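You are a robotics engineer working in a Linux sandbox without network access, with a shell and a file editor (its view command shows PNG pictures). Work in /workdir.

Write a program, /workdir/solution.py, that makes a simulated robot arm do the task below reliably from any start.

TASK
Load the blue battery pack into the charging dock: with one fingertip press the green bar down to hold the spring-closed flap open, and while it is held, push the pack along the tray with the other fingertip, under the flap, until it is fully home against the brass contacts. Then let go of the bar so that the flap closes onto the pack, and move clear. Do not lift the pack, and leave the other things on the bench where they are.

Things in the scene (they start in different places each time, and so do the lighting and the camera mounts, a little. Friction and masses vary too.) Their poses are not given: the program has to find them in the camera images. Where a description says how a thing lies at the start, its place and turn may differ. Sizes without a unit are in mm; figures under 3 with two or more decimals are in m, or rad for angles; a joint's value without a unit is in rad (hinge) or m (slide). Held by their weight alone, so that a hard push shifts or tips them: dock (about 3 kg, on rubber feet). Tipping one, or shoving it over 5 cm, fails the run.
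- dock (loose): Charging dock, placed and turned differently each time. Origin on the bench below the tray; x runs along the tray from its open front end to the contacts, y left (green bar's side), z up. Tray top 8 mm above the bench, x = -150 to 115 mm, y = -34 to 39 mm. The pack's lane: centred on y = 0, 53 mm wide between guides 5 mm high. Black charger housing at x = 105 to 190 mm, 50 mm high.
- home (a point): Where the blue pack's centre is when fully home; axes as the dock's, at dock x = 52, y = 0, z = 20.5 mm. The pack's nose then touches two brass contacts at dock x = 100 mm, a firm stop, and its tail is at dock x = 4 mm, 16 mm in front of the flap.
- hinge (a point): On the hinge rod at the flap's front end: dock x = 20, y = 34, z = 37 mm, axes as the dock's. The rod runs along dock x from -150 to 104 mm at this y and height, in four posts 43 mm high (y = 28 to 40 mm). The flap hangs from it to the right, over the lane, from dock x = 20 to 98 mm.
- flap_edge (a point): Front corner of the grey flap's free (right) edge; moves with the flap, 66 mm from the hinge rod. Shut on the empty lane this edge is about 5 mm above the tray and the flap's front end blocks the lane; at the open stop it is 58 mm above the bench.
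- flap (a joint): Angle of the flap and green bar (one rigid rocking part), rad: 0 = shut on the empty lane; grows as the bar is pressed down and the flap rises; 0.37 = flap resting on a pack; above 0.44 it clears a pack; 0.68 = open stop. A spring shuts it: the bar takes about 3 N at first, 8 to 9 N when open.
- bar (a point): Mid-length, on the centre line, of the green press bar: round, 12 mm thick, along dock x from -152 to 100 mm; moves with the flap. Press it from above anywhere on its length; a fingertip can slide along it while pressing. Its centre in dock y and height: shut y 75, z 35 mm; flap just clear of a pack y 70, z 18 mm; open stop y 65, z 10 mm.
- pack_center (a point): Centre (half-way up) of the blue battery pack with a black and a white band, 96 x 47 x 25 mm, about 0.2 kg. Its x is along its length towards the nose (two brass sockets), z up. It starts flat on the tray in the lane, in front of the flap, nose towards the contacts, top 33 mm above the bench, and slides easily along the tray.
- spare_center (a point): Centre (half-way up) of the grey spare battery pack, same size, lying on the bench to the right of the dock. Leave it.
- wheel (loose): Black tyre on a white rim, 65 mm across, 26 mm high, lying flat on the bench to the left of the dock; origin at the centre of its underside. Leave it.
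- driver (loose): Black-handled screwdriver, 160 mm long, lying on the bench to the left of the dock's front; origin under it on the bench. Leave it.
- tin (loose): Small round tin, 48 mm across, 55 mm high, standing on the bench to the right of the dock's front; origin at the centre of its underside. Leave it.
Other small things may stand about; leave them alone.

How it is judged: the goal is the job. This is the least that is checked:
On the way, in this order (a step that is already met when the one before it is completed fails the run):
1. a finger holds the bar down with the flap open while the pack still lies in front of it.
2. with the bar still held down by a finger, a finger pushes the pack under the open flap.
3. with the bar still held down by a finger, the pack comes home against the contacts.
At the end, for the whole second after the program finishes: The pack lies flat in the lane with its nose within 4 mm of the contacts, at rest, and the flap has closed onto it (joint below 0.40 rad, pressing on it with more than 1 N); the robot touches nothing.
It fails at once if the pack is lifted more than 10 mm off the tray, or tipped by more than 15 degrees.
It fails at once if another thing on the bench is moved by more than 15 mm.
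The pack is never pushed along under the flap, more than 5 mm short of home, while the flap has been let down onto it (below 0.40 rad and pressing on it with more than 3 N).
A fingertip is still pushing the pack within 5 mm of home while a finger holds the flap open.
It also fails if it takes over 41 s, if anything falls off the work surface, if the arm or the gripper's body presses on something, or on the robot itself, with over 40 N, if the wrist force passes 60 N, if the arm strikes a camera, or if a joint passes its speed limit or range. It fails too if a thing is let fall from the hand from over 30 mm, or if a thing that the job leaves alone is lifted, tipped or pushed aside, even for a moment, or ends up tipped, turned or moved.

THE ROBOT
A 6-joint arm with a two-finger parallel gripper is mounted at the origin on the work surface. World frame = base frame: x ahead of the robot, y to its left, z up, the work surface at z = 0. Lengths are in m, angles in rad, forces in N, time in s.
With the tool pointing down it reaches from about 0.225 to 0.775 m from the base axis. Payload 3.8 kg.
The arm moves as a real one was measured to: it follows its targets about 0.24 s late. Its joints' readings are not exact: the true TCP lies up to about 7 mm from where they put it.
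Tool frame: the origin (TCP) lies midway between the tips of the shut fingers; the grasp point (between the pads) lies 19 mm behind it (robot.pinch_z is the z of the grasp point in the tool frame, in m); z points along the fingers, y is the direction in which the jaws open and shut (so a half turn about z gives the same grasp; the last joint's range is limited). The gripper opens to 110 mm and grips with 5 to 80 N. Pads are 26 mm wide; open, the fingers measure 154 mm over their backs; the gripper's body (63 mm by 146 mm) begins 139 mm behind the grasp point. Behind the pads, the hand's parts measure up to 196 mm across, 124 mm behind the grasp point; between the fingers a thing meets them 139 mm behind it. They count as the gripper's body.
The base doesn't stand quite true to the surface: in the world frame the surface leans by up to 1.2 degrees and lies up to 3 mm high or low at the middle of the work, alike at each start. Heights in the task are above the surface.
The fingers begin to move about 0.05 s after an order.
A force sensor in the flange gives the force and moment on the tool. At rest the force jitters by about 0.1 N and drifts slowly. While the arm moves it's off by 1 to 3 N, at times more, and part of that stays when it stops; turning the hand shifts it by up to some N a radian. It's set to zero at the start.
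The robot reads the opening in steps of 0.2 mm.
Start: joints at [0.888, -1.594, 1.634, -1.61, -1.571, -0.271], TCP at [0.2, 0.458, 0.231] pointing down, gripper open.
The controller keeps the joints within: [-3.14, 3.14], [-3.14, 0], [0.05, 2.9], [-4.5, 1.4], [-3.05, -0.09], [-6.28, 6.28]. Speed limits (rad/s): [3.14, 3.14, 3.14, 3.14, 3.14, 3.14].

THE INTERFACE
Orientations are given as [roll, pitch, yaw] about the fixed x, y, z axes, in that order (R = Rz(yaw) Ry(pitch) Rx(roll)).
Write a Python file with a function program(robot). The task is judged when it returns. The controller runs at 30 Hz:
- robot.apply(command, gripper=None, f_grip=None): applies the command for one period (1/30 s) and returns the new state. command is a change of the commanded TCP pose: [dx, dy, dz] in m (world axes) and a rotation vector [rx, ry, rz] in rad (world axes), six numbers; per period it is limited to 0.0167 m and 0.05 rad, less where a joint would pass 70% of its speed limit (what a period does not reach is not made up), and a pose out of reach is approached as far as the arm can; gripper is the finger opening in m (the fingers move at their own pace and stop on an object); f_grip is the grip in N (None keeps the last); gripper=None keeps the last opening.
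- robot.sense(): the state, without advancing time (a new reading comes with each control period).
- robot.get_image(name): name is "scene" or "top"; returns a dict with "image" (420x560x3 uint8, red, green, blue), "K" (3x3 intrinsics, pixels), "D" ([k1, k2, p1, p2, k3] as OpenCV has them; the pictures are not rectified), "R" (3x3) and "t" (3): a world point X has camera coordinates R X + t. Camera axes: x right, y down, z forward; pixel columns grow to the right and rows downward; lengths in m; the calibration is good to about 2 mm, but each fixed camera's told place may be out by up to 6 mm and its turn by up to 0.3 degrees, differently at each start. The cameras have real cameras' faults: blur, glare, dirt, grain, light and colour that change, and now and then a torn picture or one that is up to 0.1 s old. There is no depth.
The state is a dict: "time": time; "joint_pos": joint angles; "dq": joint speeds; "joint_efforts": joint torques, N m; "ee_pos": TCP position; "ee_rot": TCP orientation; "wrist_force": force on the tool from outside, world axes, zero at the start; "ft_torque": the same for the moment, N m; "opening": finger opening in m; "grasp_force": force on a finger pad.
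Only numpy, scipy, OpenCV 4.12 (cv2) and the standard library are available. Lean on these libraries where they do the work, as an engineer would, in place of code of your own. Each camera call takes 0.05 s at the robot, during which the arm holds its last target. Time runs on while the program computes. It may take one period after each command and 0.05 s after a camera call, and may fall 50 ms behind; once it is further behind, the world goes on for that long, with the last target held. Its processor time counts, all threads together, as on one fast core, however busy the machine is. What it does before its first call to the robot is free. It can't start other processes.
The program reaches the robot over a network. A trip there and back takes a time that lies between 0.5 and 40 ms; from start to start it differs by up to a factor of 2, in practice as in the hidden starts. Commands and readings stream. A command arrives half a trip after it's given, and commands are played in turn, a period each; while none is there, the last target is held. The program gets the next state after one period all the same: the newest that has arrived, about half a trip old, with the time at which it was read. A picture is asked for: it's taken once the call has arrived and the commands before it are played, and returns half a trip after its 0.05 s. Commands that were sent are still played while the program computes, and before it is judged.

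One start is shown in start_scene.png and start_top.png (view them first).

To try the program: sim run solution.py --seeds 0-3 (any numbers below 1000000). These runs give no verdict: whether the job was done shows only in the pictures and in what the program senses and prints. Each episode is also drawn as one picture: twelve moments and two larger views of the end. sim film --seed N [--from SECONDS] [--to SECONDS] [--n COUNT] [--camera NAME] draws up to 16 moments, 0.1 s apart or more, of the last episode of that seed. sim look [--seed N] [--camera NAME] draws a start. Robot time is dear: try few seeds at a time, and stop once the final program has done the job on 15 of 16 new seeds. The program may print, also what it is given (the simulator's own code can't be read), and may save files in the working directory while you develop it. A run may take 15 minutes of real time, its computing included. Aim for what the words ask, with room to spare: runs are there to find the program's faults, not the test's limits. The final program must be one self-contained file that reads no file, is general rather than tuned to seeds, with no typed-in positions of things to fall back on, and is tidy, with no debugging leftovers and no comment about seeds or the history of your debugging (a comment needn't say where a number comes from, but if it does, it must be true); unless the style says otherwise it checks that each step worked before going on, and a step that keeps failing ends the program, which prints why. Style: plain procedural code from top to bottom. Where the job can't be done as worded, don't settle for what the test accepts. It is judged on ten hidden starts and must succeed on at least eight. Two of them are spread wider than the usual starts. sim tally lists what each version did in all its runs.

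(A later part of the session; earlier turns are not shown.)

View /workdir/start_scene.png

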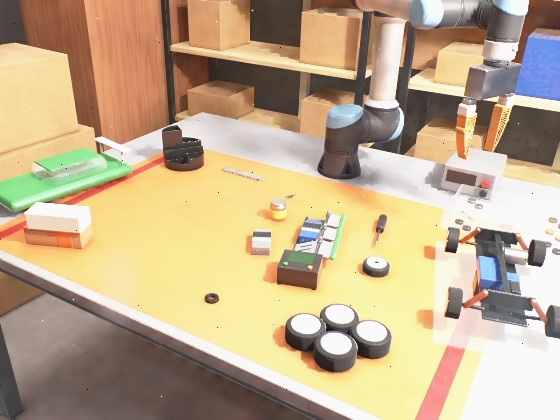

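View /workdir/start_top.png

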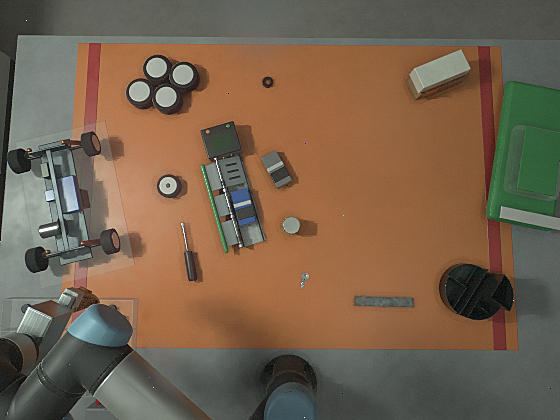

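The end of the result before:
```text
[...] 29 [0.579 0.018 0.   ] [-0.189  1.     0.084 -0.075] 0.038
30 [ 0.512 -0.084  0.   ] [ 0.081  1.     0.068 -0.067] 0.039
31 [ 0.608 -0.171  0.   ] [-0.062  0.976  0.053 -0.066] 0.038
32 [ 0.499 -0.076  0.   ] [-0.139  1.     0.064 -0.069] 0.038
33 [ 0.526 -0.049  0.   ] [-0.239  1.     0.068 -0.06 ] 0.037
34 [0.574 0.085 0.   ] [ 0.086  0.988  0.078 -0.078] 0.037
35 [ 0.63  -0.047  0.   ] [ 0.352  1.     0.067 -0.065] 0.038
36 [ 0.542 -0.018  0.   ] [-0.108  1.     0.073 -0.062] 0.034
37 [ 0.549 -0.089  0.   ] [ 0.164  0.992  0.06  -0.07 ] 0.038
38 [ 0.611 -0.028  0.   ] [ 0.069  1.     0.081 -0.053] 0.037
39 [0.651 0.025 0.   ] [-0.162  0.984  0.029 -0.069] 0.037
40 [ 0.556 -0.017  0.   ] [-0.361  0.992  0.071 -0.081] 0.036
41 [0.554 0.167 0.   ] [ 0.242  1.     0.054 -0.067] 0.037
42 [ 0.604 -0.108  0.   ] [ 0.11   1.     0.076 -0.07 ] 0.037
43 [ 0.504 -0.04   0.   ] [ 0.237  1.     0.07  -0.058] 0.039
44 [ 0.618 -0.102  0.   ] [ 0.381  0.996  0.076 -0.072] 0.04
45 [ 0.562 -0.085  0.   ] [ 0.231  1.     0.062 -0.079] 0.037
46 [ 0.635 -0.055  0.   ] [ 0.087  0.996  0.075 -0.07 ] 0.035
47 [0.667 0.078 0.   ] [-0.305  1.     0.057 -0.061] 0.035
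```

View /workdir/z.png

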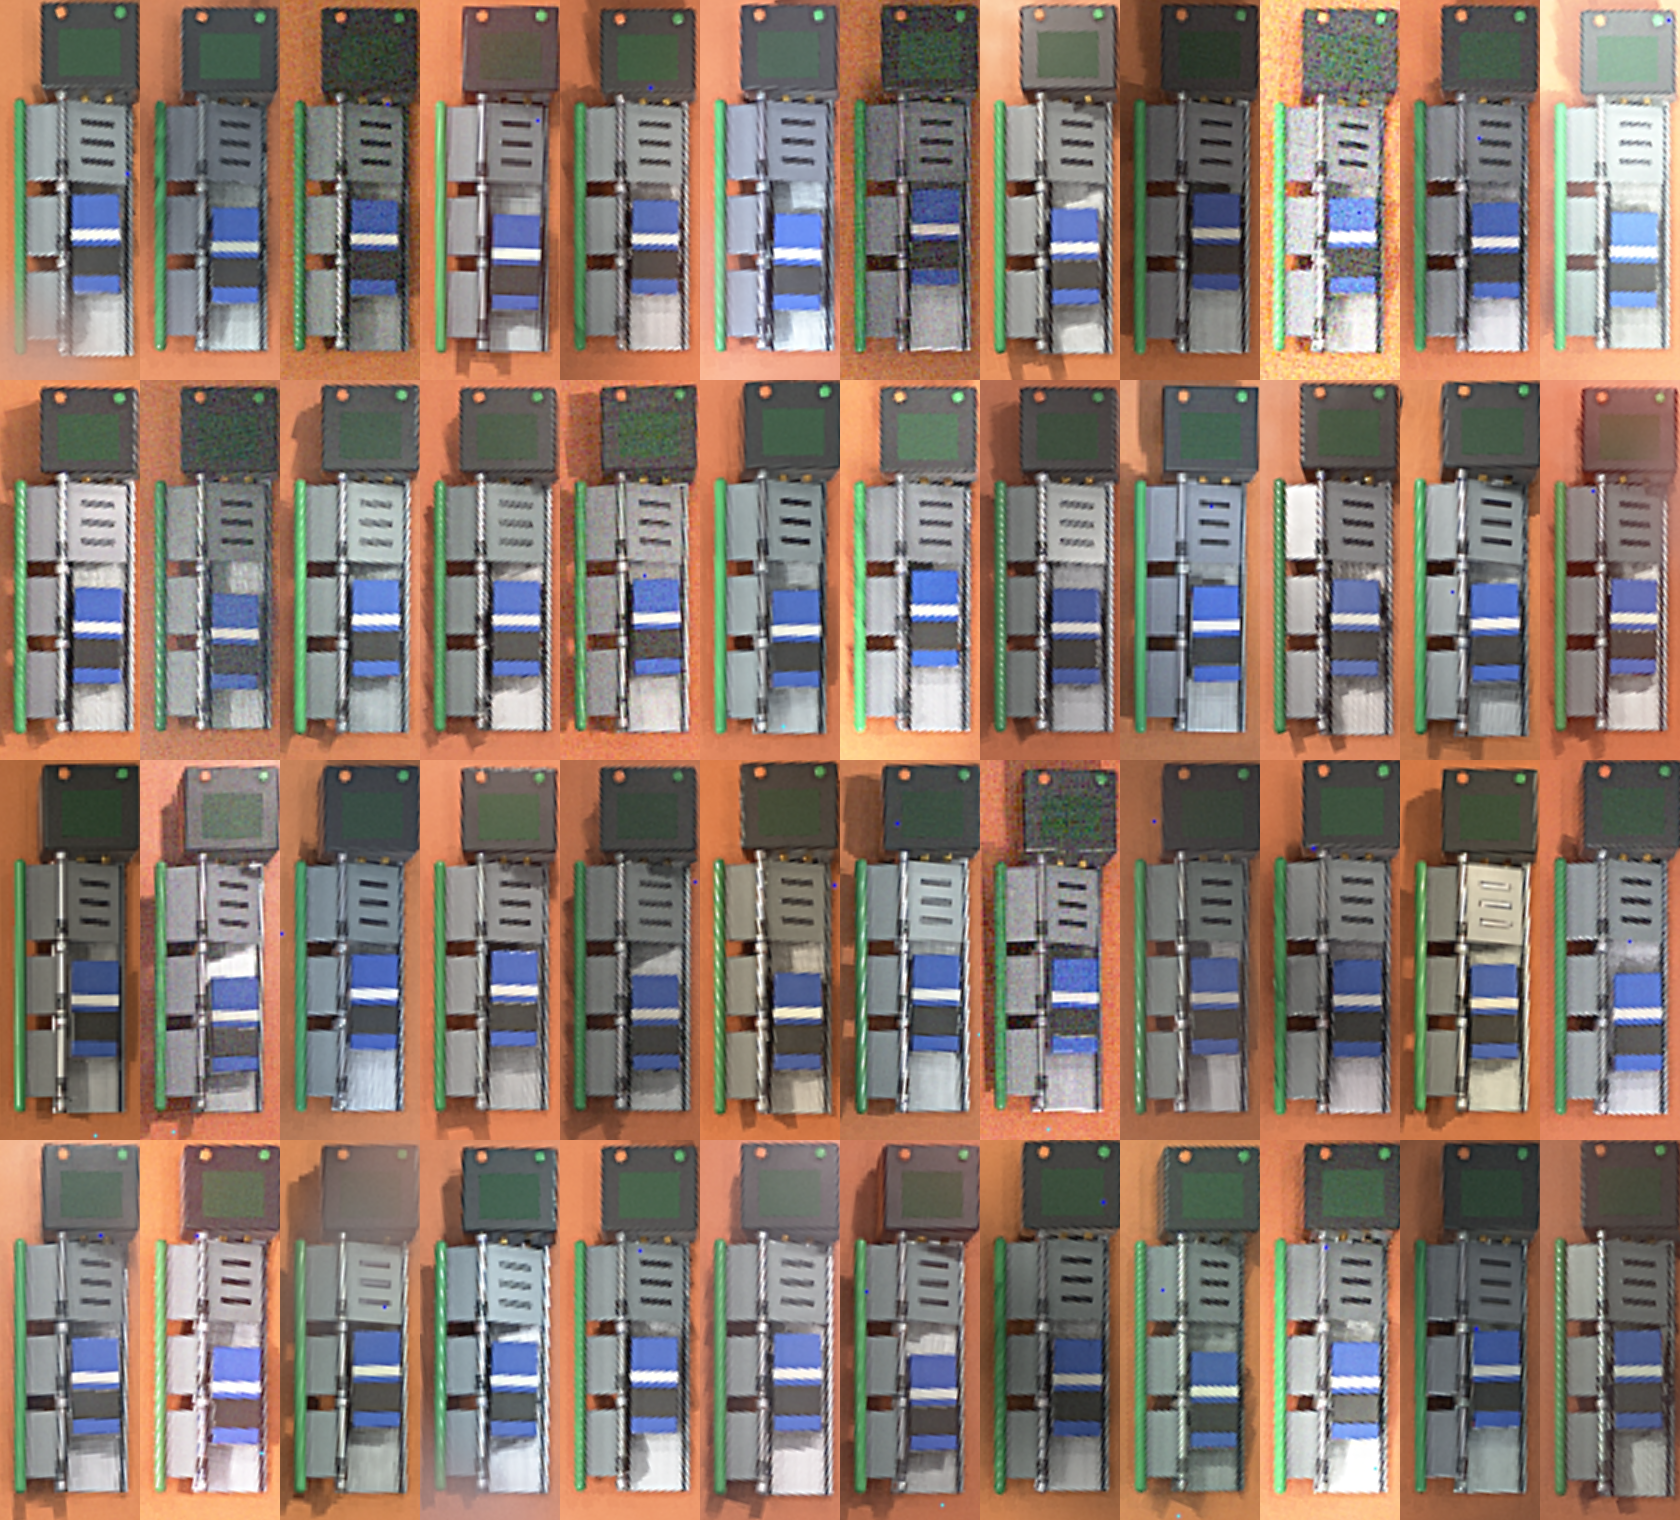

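```bash
cd /workdir; mkdir -p logs; cat vis.py > ex.py; cat >> ex.py <<'E'

import pickle,time
def program(robot):
    s=robot.sense()
    cams=[robot.get_image('top') for _ in range(3)]
    cam=dict(cams[0],image=np.median([c['image'] for c in cams],0).astype(np.uint8))
    O,yaw=find_dock(cam)[:2]
    xs=np.arange(-160,30)*MM
    b=excess(plan_view(cam,O,yaw,xs,np.arange(-16,17)*MM,.033),2).mean(1)
    e=gaussian_filter1d(b,2.5,order=1); tail=xs[np.argmax(e[:-96]-e[96:])]
    print(O,yaw,tail)
    D=Rotation.from_euler('z',yaw)
    P=D.inv().apply(s['ee_pos']-O); R=Rotation.from_euler('xyz',s['ee_rot'])
    log=[]
    def hand(phi): return Rotation.from_euler('xyz',[np.pi,0,yaw+phi-np.pi/2+np.pi])
    def step(d,w=np.zeros(3),g=None,f=None):
        nonlocal P
        s=robot.apply(np.r_[D.apply(d),w],g,f); P=P+d
        log.append(np.r_[s['time'],P,D.inv().apply(s['ee_pos']-O),D.inv().apply(s['wrist_force']),s['opening'],s['grasp_force'],D.inv().apply(s['ft_torque'])])
        return log[-1]
    def move(p,T,r=None,g=None):
        nonlocal R
        r=R if r is None else r
        d=np.array(p)-P; w=(r*R.inv()).as_rotvec()
        for k in np.diff((1-np.cos(np.linspace(0,np.pi,int(T*30)+1)))/2): step(d*k,w*k,g)
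        R=r
    def wait(T,g=None,f=None):
        return np.array([step(np.zeros(3),g=g,f=f) for _ in range(int(T*30))])
    x=tail-.028
    move([x,.030,.2],2.0,hand(np.pi/2),.07)
    move([x,.030,.06],1.0)
    f0=wait(.6)[-5:,7:10].mean(0)
    while P[2]>.02:
        l=step(np.array([0,0,-.015/30]))
        if l[9]-f0[2]>2.5: break
    z=l[6]; print('z touch',z,l[0])
    dz=z-.039
    wait(.4)
    move([x,.030,.055+dz],.5)
    move([x,.044,.055+dz],.6,g=.11)
    move([x,.044,.024+dz],.7)
    wait(.5)
    for g in np.arange(.11,.04,-.001):
        l=step(np.zeros(3),g=g,f=5)
        if l[10]-g>.008: break
    l=wait(.5)[-1]
    print('side',l)
    dy=l[5]+l[10]/2-.081
    print('dy',dy)
    wait(.3,g=l[10]+.01,f=40)
    move([x,P[1],.055+dz],.6)
    phi=np.radians(52);w=.086
    u=np.array([np.cos(phi),np.sin(phi),0]);v=np.array([-u[1],u[0],0])
    def tcp(x,y,z): return np.array([x,y+dy,z])+.013*v-w/2*u
    xb=tail-.018+w*u[0]
    move(tcp(xb,.070,.050+dz),1,hand(phi),w)
    f0=wait(.5)[-5:,7:10].mean(0)
    while P[2]>.02:
        l=step(np.array([0,0,-.010/30]))
        if l[9]-f0[2]>2: break
    z=l[6]; print('z top',z,l[0]); dz=z-.041
    move(tcp(xb,.064,.021+dz),1.5)
    wait(.5)
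    while P[2]>.008+dz:
        l=step(np.array([0,0,-.004/30]))
        if l[9]-f0[2]>14: break
    print('stop',l[6]-dz,l[0])
    move(tcp(xb,.064,.019+dz),.3)
    wait(.5)
    while P[0]<tcp(.004+w*u[0]+.015,0,0)[0]:
        l=step(np.array([.025/30 if P[0]<tcp(-.012+w*u[0],0,0)[0] else .006/30,0,0]))
        if l[7]-f0[0]<-17: break
    print('home',l[4]-tcp(.004+w*u[0],0,0)[0],l[0])
    move(P+[-.008,0,0],.5)
    move(P+[0,.005,.03],1.5)
    move(P+[0,0,.1],1)
    wait(.5)
    np.save(f'/workdir/logs/{O[0]:.3f}_{O[1]:.3f}.npy',log)
E
cat > pl.py <<'E'
import numpy as np,sys,cv2
L=np.load(sys.argv[1]);t=L[:,0]
t0,t1=(float(sys.argv[2]),float(sys.argv[3])) if len(sys.argv)>2 else (t[0],t[-1])
L=L[(t>=t0)&(t<=t1)];t=L[:,0]
W,H=1700,330;ims=[]
for cols,sc in (([7,8,9,11],1),([3,6],1e3),([1,4,2,5,10],1e3)):
    im=np.full((H,W,3),255,'uint8');Y=L[:,cols]*sc
    if cols[0]==3: Y=Y.clip(0,70)
    if cols[0]==1: Y=Y.clip(-150,120)
    lo,hi=Y.min()-1,Y.max()+1
    for a in np.arange(np.ceil(t0),t1):
        x=int((a-t0)/(t1-t0)*W);cv2.line(im,(x,0),(x,H),(225,)*3);cv2.putText(im,f'{a:g}',(x,H-3),0,.4,(0,0,0))
    st=[s for s in (1,2,5,10,20,50) if (hi-lo)/s<18][0]
    for a in np.arange(np.ceil(lo/st)*st,hi,st):
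        y=int((hi-a)/(hi-lo)*H);cv2.line(im,(0,y),(W,y),(225,)*3);cv2.putText(im,f'{a:g}',(0,y),0,.4,(0,0,0))
    for k in range(len(cols)):
        cv2.polylines(im,[np.c_[(t-t0)/(t1-t0)*W,(hi-Y[:,k])/(hi-lo)*H].astype('int32')],False,[(0,0,255),(0,160,0),(255,0,0),(0,0,0),(200,0,200)][k],1,cv2.LINE_AA)
    ims.append(im)
cv2.imwrite('z.png',cv2.vconcat(ims))
E
sim run ex.py --seeds 3; python3 pl.py $(ls -t logs/*|head -1)
```

View /workdir/z.png

```text
seed 3: ran (33.62 s)
  peaks (forces smoothed over 0.04 s; joint_speed as a share of its limit): {'wrist_N': 22.94, 'joint_speed': 0.32}
  printed:
    [ 5.50698644e-01 -4.19101511e-04  0.00000000e+00] 0.06362181899893171 -0.109
    z touch 0.03275701302757321 5.95
    side [11.4167     -0.137       0.044       0.01775701 -0.13752907  0.04444439
      0.01747004 -3.85357497  1.78762213 -0.17372602  0.051465    5.08800356
      0.96481296  1.19369783  0.18277475]
    dy -0.01082310698278853
    z top 0.03928794295431222 14.55
    stop 0.011136291540700251 19.5167
    home 0.003984505156173705 28.7833
seed 3 drawn, picture: /workdir/pics/film_4_3.png
1 run
```

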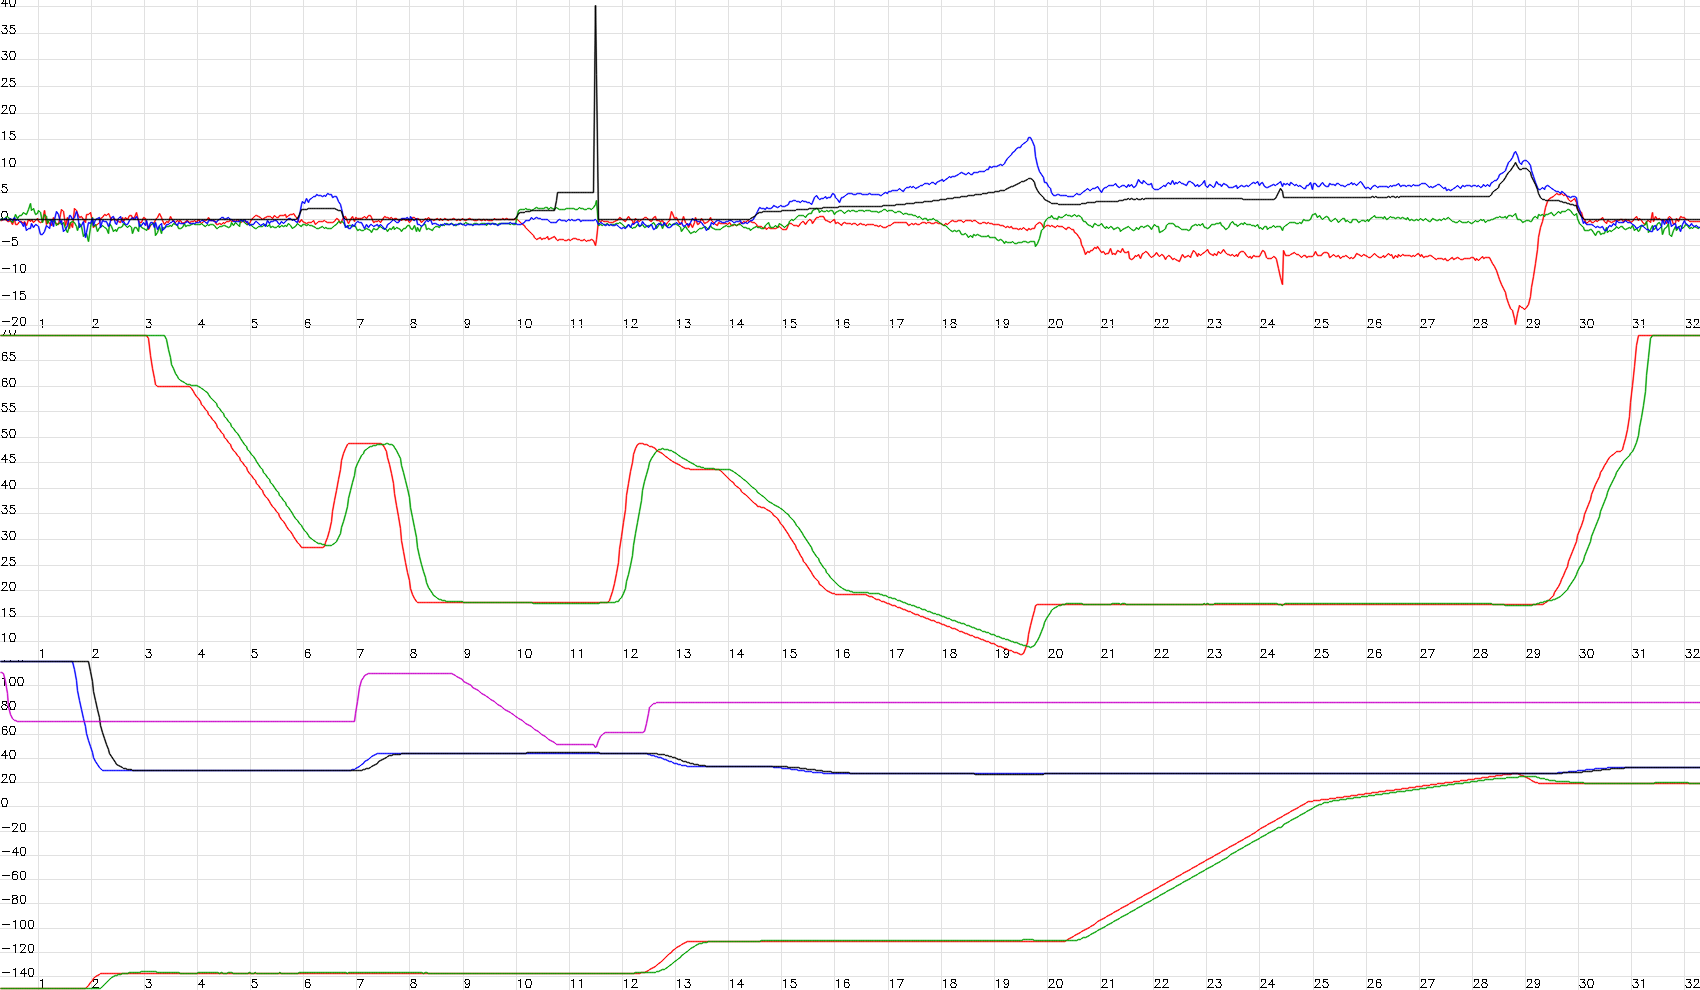

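```bash
cd /workdir; python3 -c "
import numpy as np,glob
np.set_printoptions(precision=2,suppress=True,linewidth=200)
L=np.load(glob.glob('logs/*')[0]);L[:,1:7]*=1e3;L[:,10]*=1e3
for a,b,k in ((5.7,6.2,1),(9.8,11,2),(14.2,14.8,1),(24.1,24.5,1)): print(L[(L[:,0]>a)&(L[:,0]<b)][::k])"; sim film --seed 3 --from 9.5 --to 11.3 --n 4 --camera scene
```

View /workdir/pics/film_4_3.png

```text
[[   5.72 -137.     30.     32.   -136.99   29.99   36.17    0.71   -0.84    0.2    70.03    0.     -0.04   -0.02    0.01]
 [   5.75 -137.     30.     31.5  -136.99   29.99   35.67    0.95   -1.18    0.19   70.03    0.     -0.04   -0.02    0.02]
 [   5.78 -137.     30.     31.   -136.99   29.99   35.18    0.88   -1.73   -0.25   70.03    0.     -0.04   -0.02    0.02]
 [   5.82 -137.     30.     30.5  -136.99   29.99   34.67    1.19   -1.55   -0.1    70.03    0.     -0.03   -0.02    0.02]
 [   5.85 -137.     30.     30.   -136.99   29.99   34.17    0.49   -1.42   -0.46   70.03    0.     -0.04   -0.01    0.01]
 [   5.88 -137.     30.     29.5  -136.99   29.99   33.67    0.11   -0.77   -0.53   70.03    0.21   -0.03   -0.02    0.01]
 [   5.92 -137.     30.     29.   -136.96   29.99   33.2    -0.53   -1.09    0.76   70.03    0.92    0.02    0.02    0.02]
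 [   5.95 -137.     30.     28.5  -136.89   29.98   32.76    0.02   -1.31    2.75   70.03    1.77    0.1     0.13    0.02]
 [   5.98 -137.     30.     28.5  -136.84   29.96   32.31   -0.43   -1.      3.43   70.03    1.84    0.09    0.19    0.03]
 [   6.02 -137.     30.     28.5  -136.82   29.95   31.84   -0.58   -0.95    3.07   70.03    1.9     0.07    0.21    0.03]
 [   6.05 -137.     30.     28.5  -136.81   29.94   31.36   -0.79   -1.07    3.88   70.03    1.95    0.04    0.23    0.04]
 [   6.08 -137.     30.     28.5  -136.82   29.92   30.88   -0.56   -1.05    3.16   70.03    1.99    0.01    0.22    0.02]
 [   6.12 -137.     30.     28.5  -136.81   29.91   30.47   -0.51   -1.23    3.83   70.03    2.02   -0.02    0.21    0.03]
 [   6.15 -137.     30.     28.5  -136.81   29.9    30.11   -0.67   -1.11    3.86   70.03    2.04   -0.05    0.21    0.02]
 [   6.18 -137.     30.     28.5  -136.81   29.88   29.81   -0.24   -1.42    4.3    70.03    2.05   -0.08    0.21    0.04]]
[[   9.82 -137.     44.     17.76 -137.     43.99   17.76    0.19   -0.83   -0.84   79.67    0.     -0.04   -0.03    0.  ]
 [   9.88 -137.     44.     17.76 -137.     43.99   17.76   -0.06   -0.92   -0.64   77.55    0.     -0.03   -0.01    0.01]
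 [   9.95 -137.     44.     17.76 -137.     43.99   17.76   -0.05   -0.93   -0.78   75.67    0.     -0.03   -0.02   -0.  ]
 [  10.02 -137.     44.     17.76 -137.     44.06   17.75    0.05    0.84   -0.87   73.55    0.69    0.4     0.02    0.01]
 [  10.08 -137.     44.     17.76 -137.06   44.26   17.71   -0.62    1.93   -0.98   71.67    1.28    0.82    0.16    0.02]
 [  10.15 -137.     44.     17.76 -137.14   44.32   17.66   -1.14    1.8    -0.5    69.8     1.37    0.85    0.38    0.06]
 [  10.22 -137.     44.     17.76 -137.23   44.35   17.62   -1.85    1.82   -0.17   67.68    1.48    0.93    0.61    0.07]
 [  10.28 -137.     44.     17.76 -137.31   44.39   17.58   -2.64    1.76    0.28   65.8     1.59    0.99    0.82    0.1 ]
 [  10.35 -137.     44.     17.76 -137.38   44.42   17.55   -3.34    1.99    0.21   63.68    1.69    1.07    1.03    0.12]
 [  10.42 -137.     44.     17.76 -137.45   44.45   17.52   -3.66    2.06    0.26   61.8     1.71    1.07    1.08    0.12]
 [  10.48 -137.     44.     17.76 -137.46   44.45   17.51   -3.71    2.06   -0.01   59.69    1.7     1.04    1.07    0.12]
 [  10.55 -137.     44.     17.76 -137.46   44.45   17.51   -3.53    2.16   -0.08   57.81    1.69    1.03    1.06    0.11]
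 [  10.62 -137.     44.     17.76 -137.47   44.44   17.49   -3.75    1.95   -0.28   55.7     1.68    1.01    1.03    0.11]
 [  10.68 -137.     44.     17.76 -137.48   44.43   17.49   -3.35    2.12   -0.52   53.82    1.67    1.01    1.03    0.1 ]
 [  10.75 -137.     44.     17.76 -137.49   44.43   17.49   -3.78    2.31   -0.51   51.7     3.51    1.1     1.22    0.15]
 [  10.82 -137.     44.     17.76 -137.52   44.44   17.48   -3.7     1.93   -0.08   51.46    5.09    0.98    1.19    0.18]
 [  10.88 -137.     44.     17.76 -137.52   44.44   17.48   -3.87    1.84   -0.18   51.46    5.09    0.97    1.19    0.19]
 [  10.95 -137.     44.     17.76 -137.52   44.44   17.48   -4.      2.14   -0.31   51.46    5.09    0.96    1.2     0.19]]
[[  14.22 -110.77   33.3    39.76 -110.76   33.29   42.35   -0.63   -1.04   -0.27   86.01    0.     -0.04   -0.      0.  ]
 [  14.25 -110.77   33.3    39.42 -110.76   33.28   42.06   -0.68   -1.13   -0.69   86.01    0.     -0.04    0.      0.  ]
 [  14.28 -110.77   33.3    39.09 -110.76   33.29   41.76   -0.39   -1.43   -0.78   86.01    0.     -0.05   -0.01    0.01]
 [  14.32 -110.77   33.3    38.76 -110.76   33.29   41.45   -0.57   -1.53   -0.63   86.01    0.     -0.05   -0.      0.02]
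 [  14.35 -110.77   33.3    38.42 -110.76   33.29   41.14   -0.15   -1.69   -0.83   86.01    0.     -0.05   -0.01    0.01]
 [  14.38 -110.77   33.3    38.09 -110.77   33.29   40.82   -0.3    -1.71   -0.44   86.01    0.04   -0.05   -0.01    0.02]
 [  14.42 -110.77   33.3    37.76 -110.76   33.29   40.51   -0.31   -2.06   -0.11   86.01    0.19   -0.04   -0.02    0.01]
 [  14.45 -110.77   33.3    37.42 -110.74   33.29   40.2    -0.59   -1.77   -0.18   86.01    0.39   -0.03   -0.02    0.01]
 [  14.48 -110.77   33.3    37.09 -110.72   33.29   39.89   -0.58   -1.52    0.31   86.01    0.62    0.01   -0.01    0.02]
 [  14.52 -110.77   33.3    36.76 -110.68   33.28   39.59   -0.99   -1.39    1.18   86.01    0.88    0.03    0.      0.02]
 [  14.55 -110.77   33.3    36.42 -110.65   33.28   39.29   -1.25   -1.46    1.57   86.01    1.16    0.05    0.03    0.02]
 [  14.58 -110.77   33.29   36.4  -110.62   33.27   38.99   -1.36   -1.59    2.3    86.01    1.37    0.08    0.04    0.03]
 [  14.62 -110.77   33.27   36.34 -110.6    33.27   38.68   -1.27   -1.65    2.03   86.01    1.39    0.09    0.05    0.02]
 [  14.65 -110.77   33.23   36.24 -110.59   33.27   38.37   -1.65   -1.75    1.97   86.01    1.42    0.09    0.05    0.03]
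 [  14.68 -110.77   33.18   36.09 -110.6    33.28   38.05   -1.6    -1.14    1.93   86.01    1.44    0.1     0.05    0.03]
 [  14.72 -110.77   33.12   35.91 -110.59   33.28   37.76   -1.88   -0.92    2.22   86.01    1.45    0.13    0.05    0.04]
 [  14.75 -110.77   33.04   35.68 -110.6    33.28   37.5    -1.6    -0.67    2.05   86.01    1.46    0.13    0.04    0.03]
 [  14.78 -110.77   32.94   35.42 -110.6    33.27   37.28   -1.63   -1.44    1.96   86.01    1.48    0.14    0.05    0.04]]
[[ 24.12 -15.77  27.3   17.29 -23.06  27.29  17.41  -7.12  -1.41   5.93  86.01   3.8    0.17   2.03   0.19]
 [ 24.15 -14.94  27.3   17.29 -22.21  27.29  17.42  -7.35  -1.82   5.99  86.01   3.81   0.16   1.97   0.19]
 [ 24.18 -14.1   27.3   17.29 -21.39  27.28  17.42  -7.4   -1.55   6.25  86.01   3.82   0.15   1.97   0.2 ]
 [ 24.22 -13.27  27.3   17.29 -20.56  27.29  17.42  -7.3   -1.56   6.46  86.01   3.82   0.16   2.     0.19]
 [ 24.25 -12.44  27.3   17.29 -19.72  27.28  17.42  -7.05  -1.14   6.48  86.01   3.82   0.16   1.99   0.2 ]
 [ 24.28 -11.6   27.3   17.29 -18.88  27.28  17.42  -7.21  -1.44   6.44  86.01   3.85   0.14   2.05   0.19]
 [ 24.32 -10.77  27.3   17.29 -18.09  27.28  17.41  -7.62  -1.41   6.59  86.01   4.3    0.15   2.27   0.21]
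 [ 24.35  -9.94  27.3   17.29 -17.38  27.29  17.36  -9.15  -1.26   6.73  86.01   5.01   0.12   2.77   0.25]
 [ 24.38  -9.1   27.3   17.29 -16.73  27.28  17.28 -10.93  -1.27   7.21  86.01   5.73   0.06   3.29   0.28]
 [ 24.42  -8.27  27.3   17.29 -16.1   27.29  17.18 -12.3   -2.11   6.24  86.01   5.24   0.13   3.06   0.22]
 [ 24.45  -7.44  27.3   17.29 -15.    27.35  17.28  -5.8   -1.62   6.8   86.01   4.12   0.49   1.7    0.23]
 [ 24.48  -6.6   27.3   17.29 -13.91  27.41  17.4   -6.87  -1.21   6.63  86.01   4.14   0.54   1.93   0.23]]
picture: /workdir/pics/part_0_3.png
```

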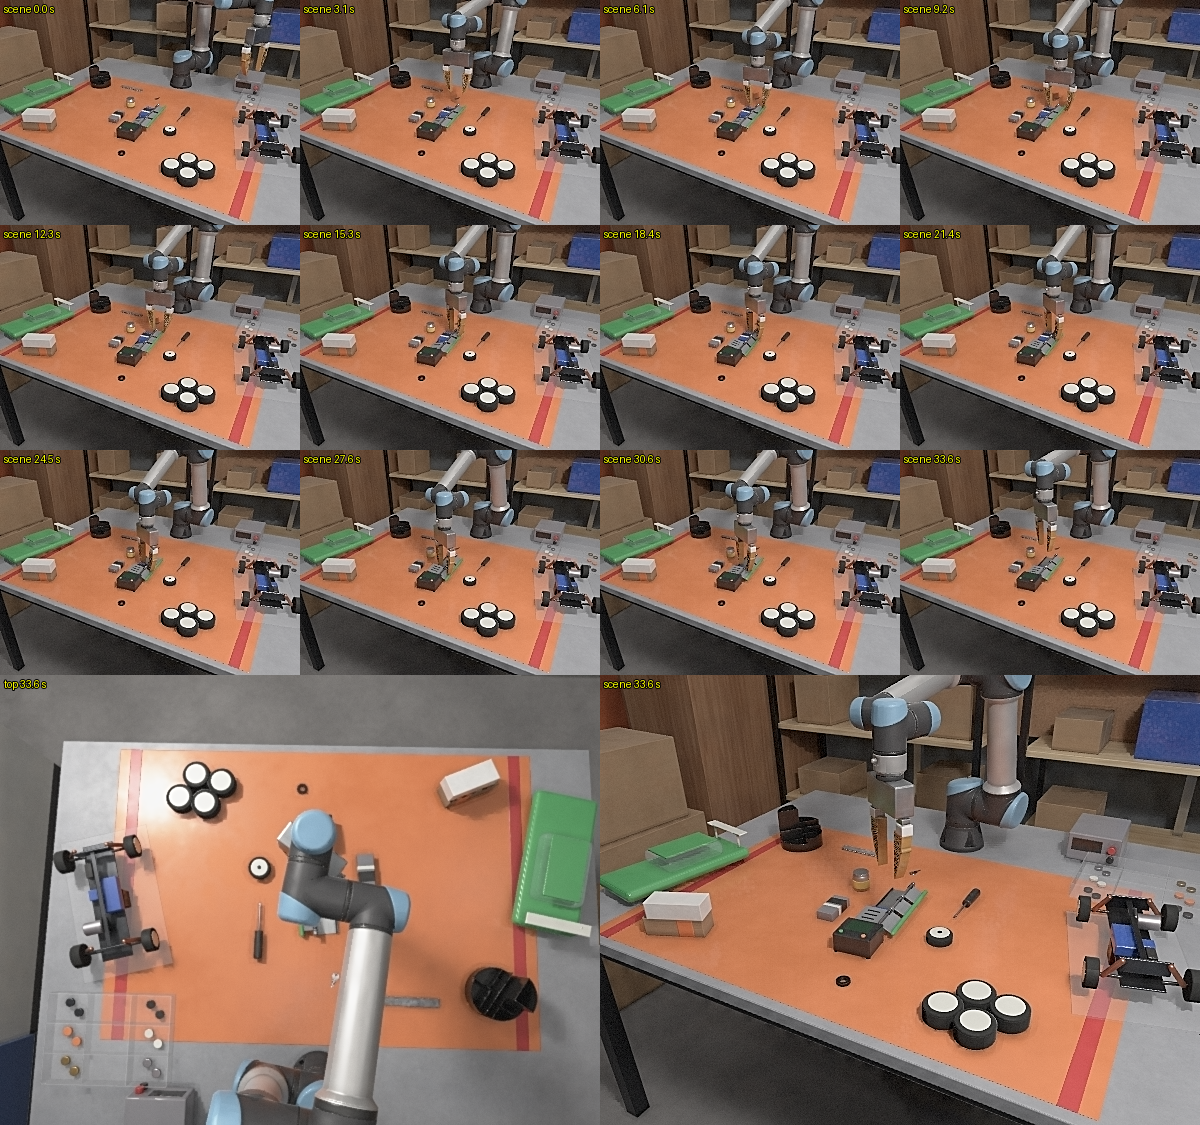

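```bash
cd /workdir; python3 - <<'E'
s=open('ex.py').read()
i=s.index("    x=tail-.028")
s=s[:i]+'''
    x=tail-.028
    move([x,.030,.2],1.8,hand(np.pi/2),.07)
    move([x,.030,.055],.8)
    wait(.2)
    while P[2]>.02:
        l=step(np.array([0,0,-.02/30]))
        if l[11]>.15: break
    z=l[6]; print('z touch',z,l[0])
    dz=z-.037
    move([x,.030,.052+dz],.5)
    move([x,.044,.052+dz],.4,g=.105)
    move([x,.044,.025+dz],.6)
    wait(.3)
    for g in np.arange(.105,.04,-.0007):
        l=step(np.zeros(3),g=g,f=5)
        if l[11]>.15: break
    dy=l[5]+l[10]/2-.081
    print('dy',dy)
    wait(.2,g=l[10]+.01)
    move([x,P[1],.055+dz],.5)
    phi=np.radians(52);w=.086
    u=np.array([np.cos(phi),np.sin(phi),0]);v=np.array([-u[1],u[0],0])
    def tcp(x,y,z): return np.array([x,y+dy,z])+.013*v-w/2*u
    xb=tail-.018+w*u[0]
    move(tcp(xb,.070,.050+dz),.8,hand(phi),w)
    step(np.zeros(3),f=40)
    res=[]
    for yy in (.060,.064,.068,.072):
        move(tcp(xb,yy+.004,.046+dz),.3)
        wait(.2)
        while P[2]>.02:
            l=step(np.array([0,0,-.012/30]))
            if l[11]>.15: break
        z=l[6]; print('z top',z,l[0]); dz=z-.041
        n=len(log)
        move(tcp(xb,yy,.024+dz),1.)
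        while P[2]>.008+dz:
            l=step(np.array([0,0,-.006/30]))
            if l[11]>6: break
        A=np.array(log[n:]); print(yy,[f'{(a[6]-dz)*1e3:.1f}:{a[11]*2:.1f}/{a[8]:.1f}' for a in A[10::6]])
        move(tcp(xb,yy+.004,.047+dz),1.2)
    np.save(f'/workdir/logs/{O[0]:.3f}_{O[1]:.3f}.npy',log)
'''
open('ex2.py','w').write(s)
E
sim run ex2.py --seeds 3; python3 pl.py $(ls -t logs/*|head -1)
```

View /workdir/z.png

```text
seed 3: ran (34.29 s)
  peaks (forces smoothed over 0.04 s; joint_speed as a share of its limit): {'wrist_N': 14.61, 'joint_speed': 0.37}
  printed:
    [ 5.50698644e-01 -4.19101511e-04  0.00000000e+00] 0.06362181899893171 -0.109
    z touch 0.0332401625059762 4.4167
    dy 6.184911206154331e-05
    z top 0.04023846323895229 10.3167
    0.06 ['37.6:3.1/-1.0', '35.0:3.4/0.2', '31.2:3.9/1.2', '27.5:4.2/1.1', '25.1:4.4/1.6', '23.7:4.6/1.3', '22.5:5.0/0.7', '21.4:5.5/0.1', '20.2:6.0/-0.7', '19.0:6.7/-1.5', '17.9:7.3/-2.1', '16.8:8.1/-2.5', '15.6:8.9/-3.4', '14.5:9.9/-4.8', '13.4:10.9/-5.1', '12.3:12.0/-5.6']
    z top 0.040174819965676845 16.1167
    0.064 ['37.5:3.1/-1.5', '34.9:3.5/-0.3', '31.1:3.9/1.0', '27.4:4.2/1.8', '25.1:4.4/1.3', '23.7:4.7/1.3', '22.5:5.1/0.8', '21.4:5.5/0.4', '20.2:6.0/-0.6', '19.1:6.6/-2.0', '17.9:7.2/-2.7', '16.8:7.8/-2.5', '15.6:8.5/-2.8', '14.5:9.3/-3.8', '13.3:10.1/-4.7', '12.2:11.0/-5.4', '11.1:11.9/-5.6']
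    z top 0.04049366618842139 22.0833
    0.068 ['37.5:3.0/-0.9', '34.9:3.3/-0.6', '31.1:3.7/1.3', '27.4:3.9/1.2', '25.1:4.0/2.3', '23.7:4.2/1.8', '22.5:4.4/1.5', '21.3:4.7/1.4', '20.1:5.0/0.8', '19.0:5.3/0.9', '17.8:5.6/0.2', '16.6:5.8/0.1', '15.4:5.6/0.5', '14.1:4.8/3.0', '12.9:4.2/3.3', '11.6:5.5/2.2', '10.5:6.6/0.0']
    z top 0.04197807081726211 28.05
    0.072 ['37.6:5.2/-2.5', '34.9:3.8/-3.4', '31.0:2.7/-2.1', '27.3:3.1/-1.2', '25.0:3.8/0.6', '23.6:4.1/0.9', '22.4:4.2/1.4', '21.2:4.2/1.4', '20.0:4.2/0.9', '18.8:4.2/0.7', '17.6:3.9/0.1', '16.4:2.8/-0.4', '15.2:3.5/0.6', '14.0:2.8/0.3', '12.8:2.5/-0.2', '11.6:3.9/0.4', '10.4:5.2/0.5']
seed 3 drawn, picture: /workdir/pics/film_5_3.png
1 run
```

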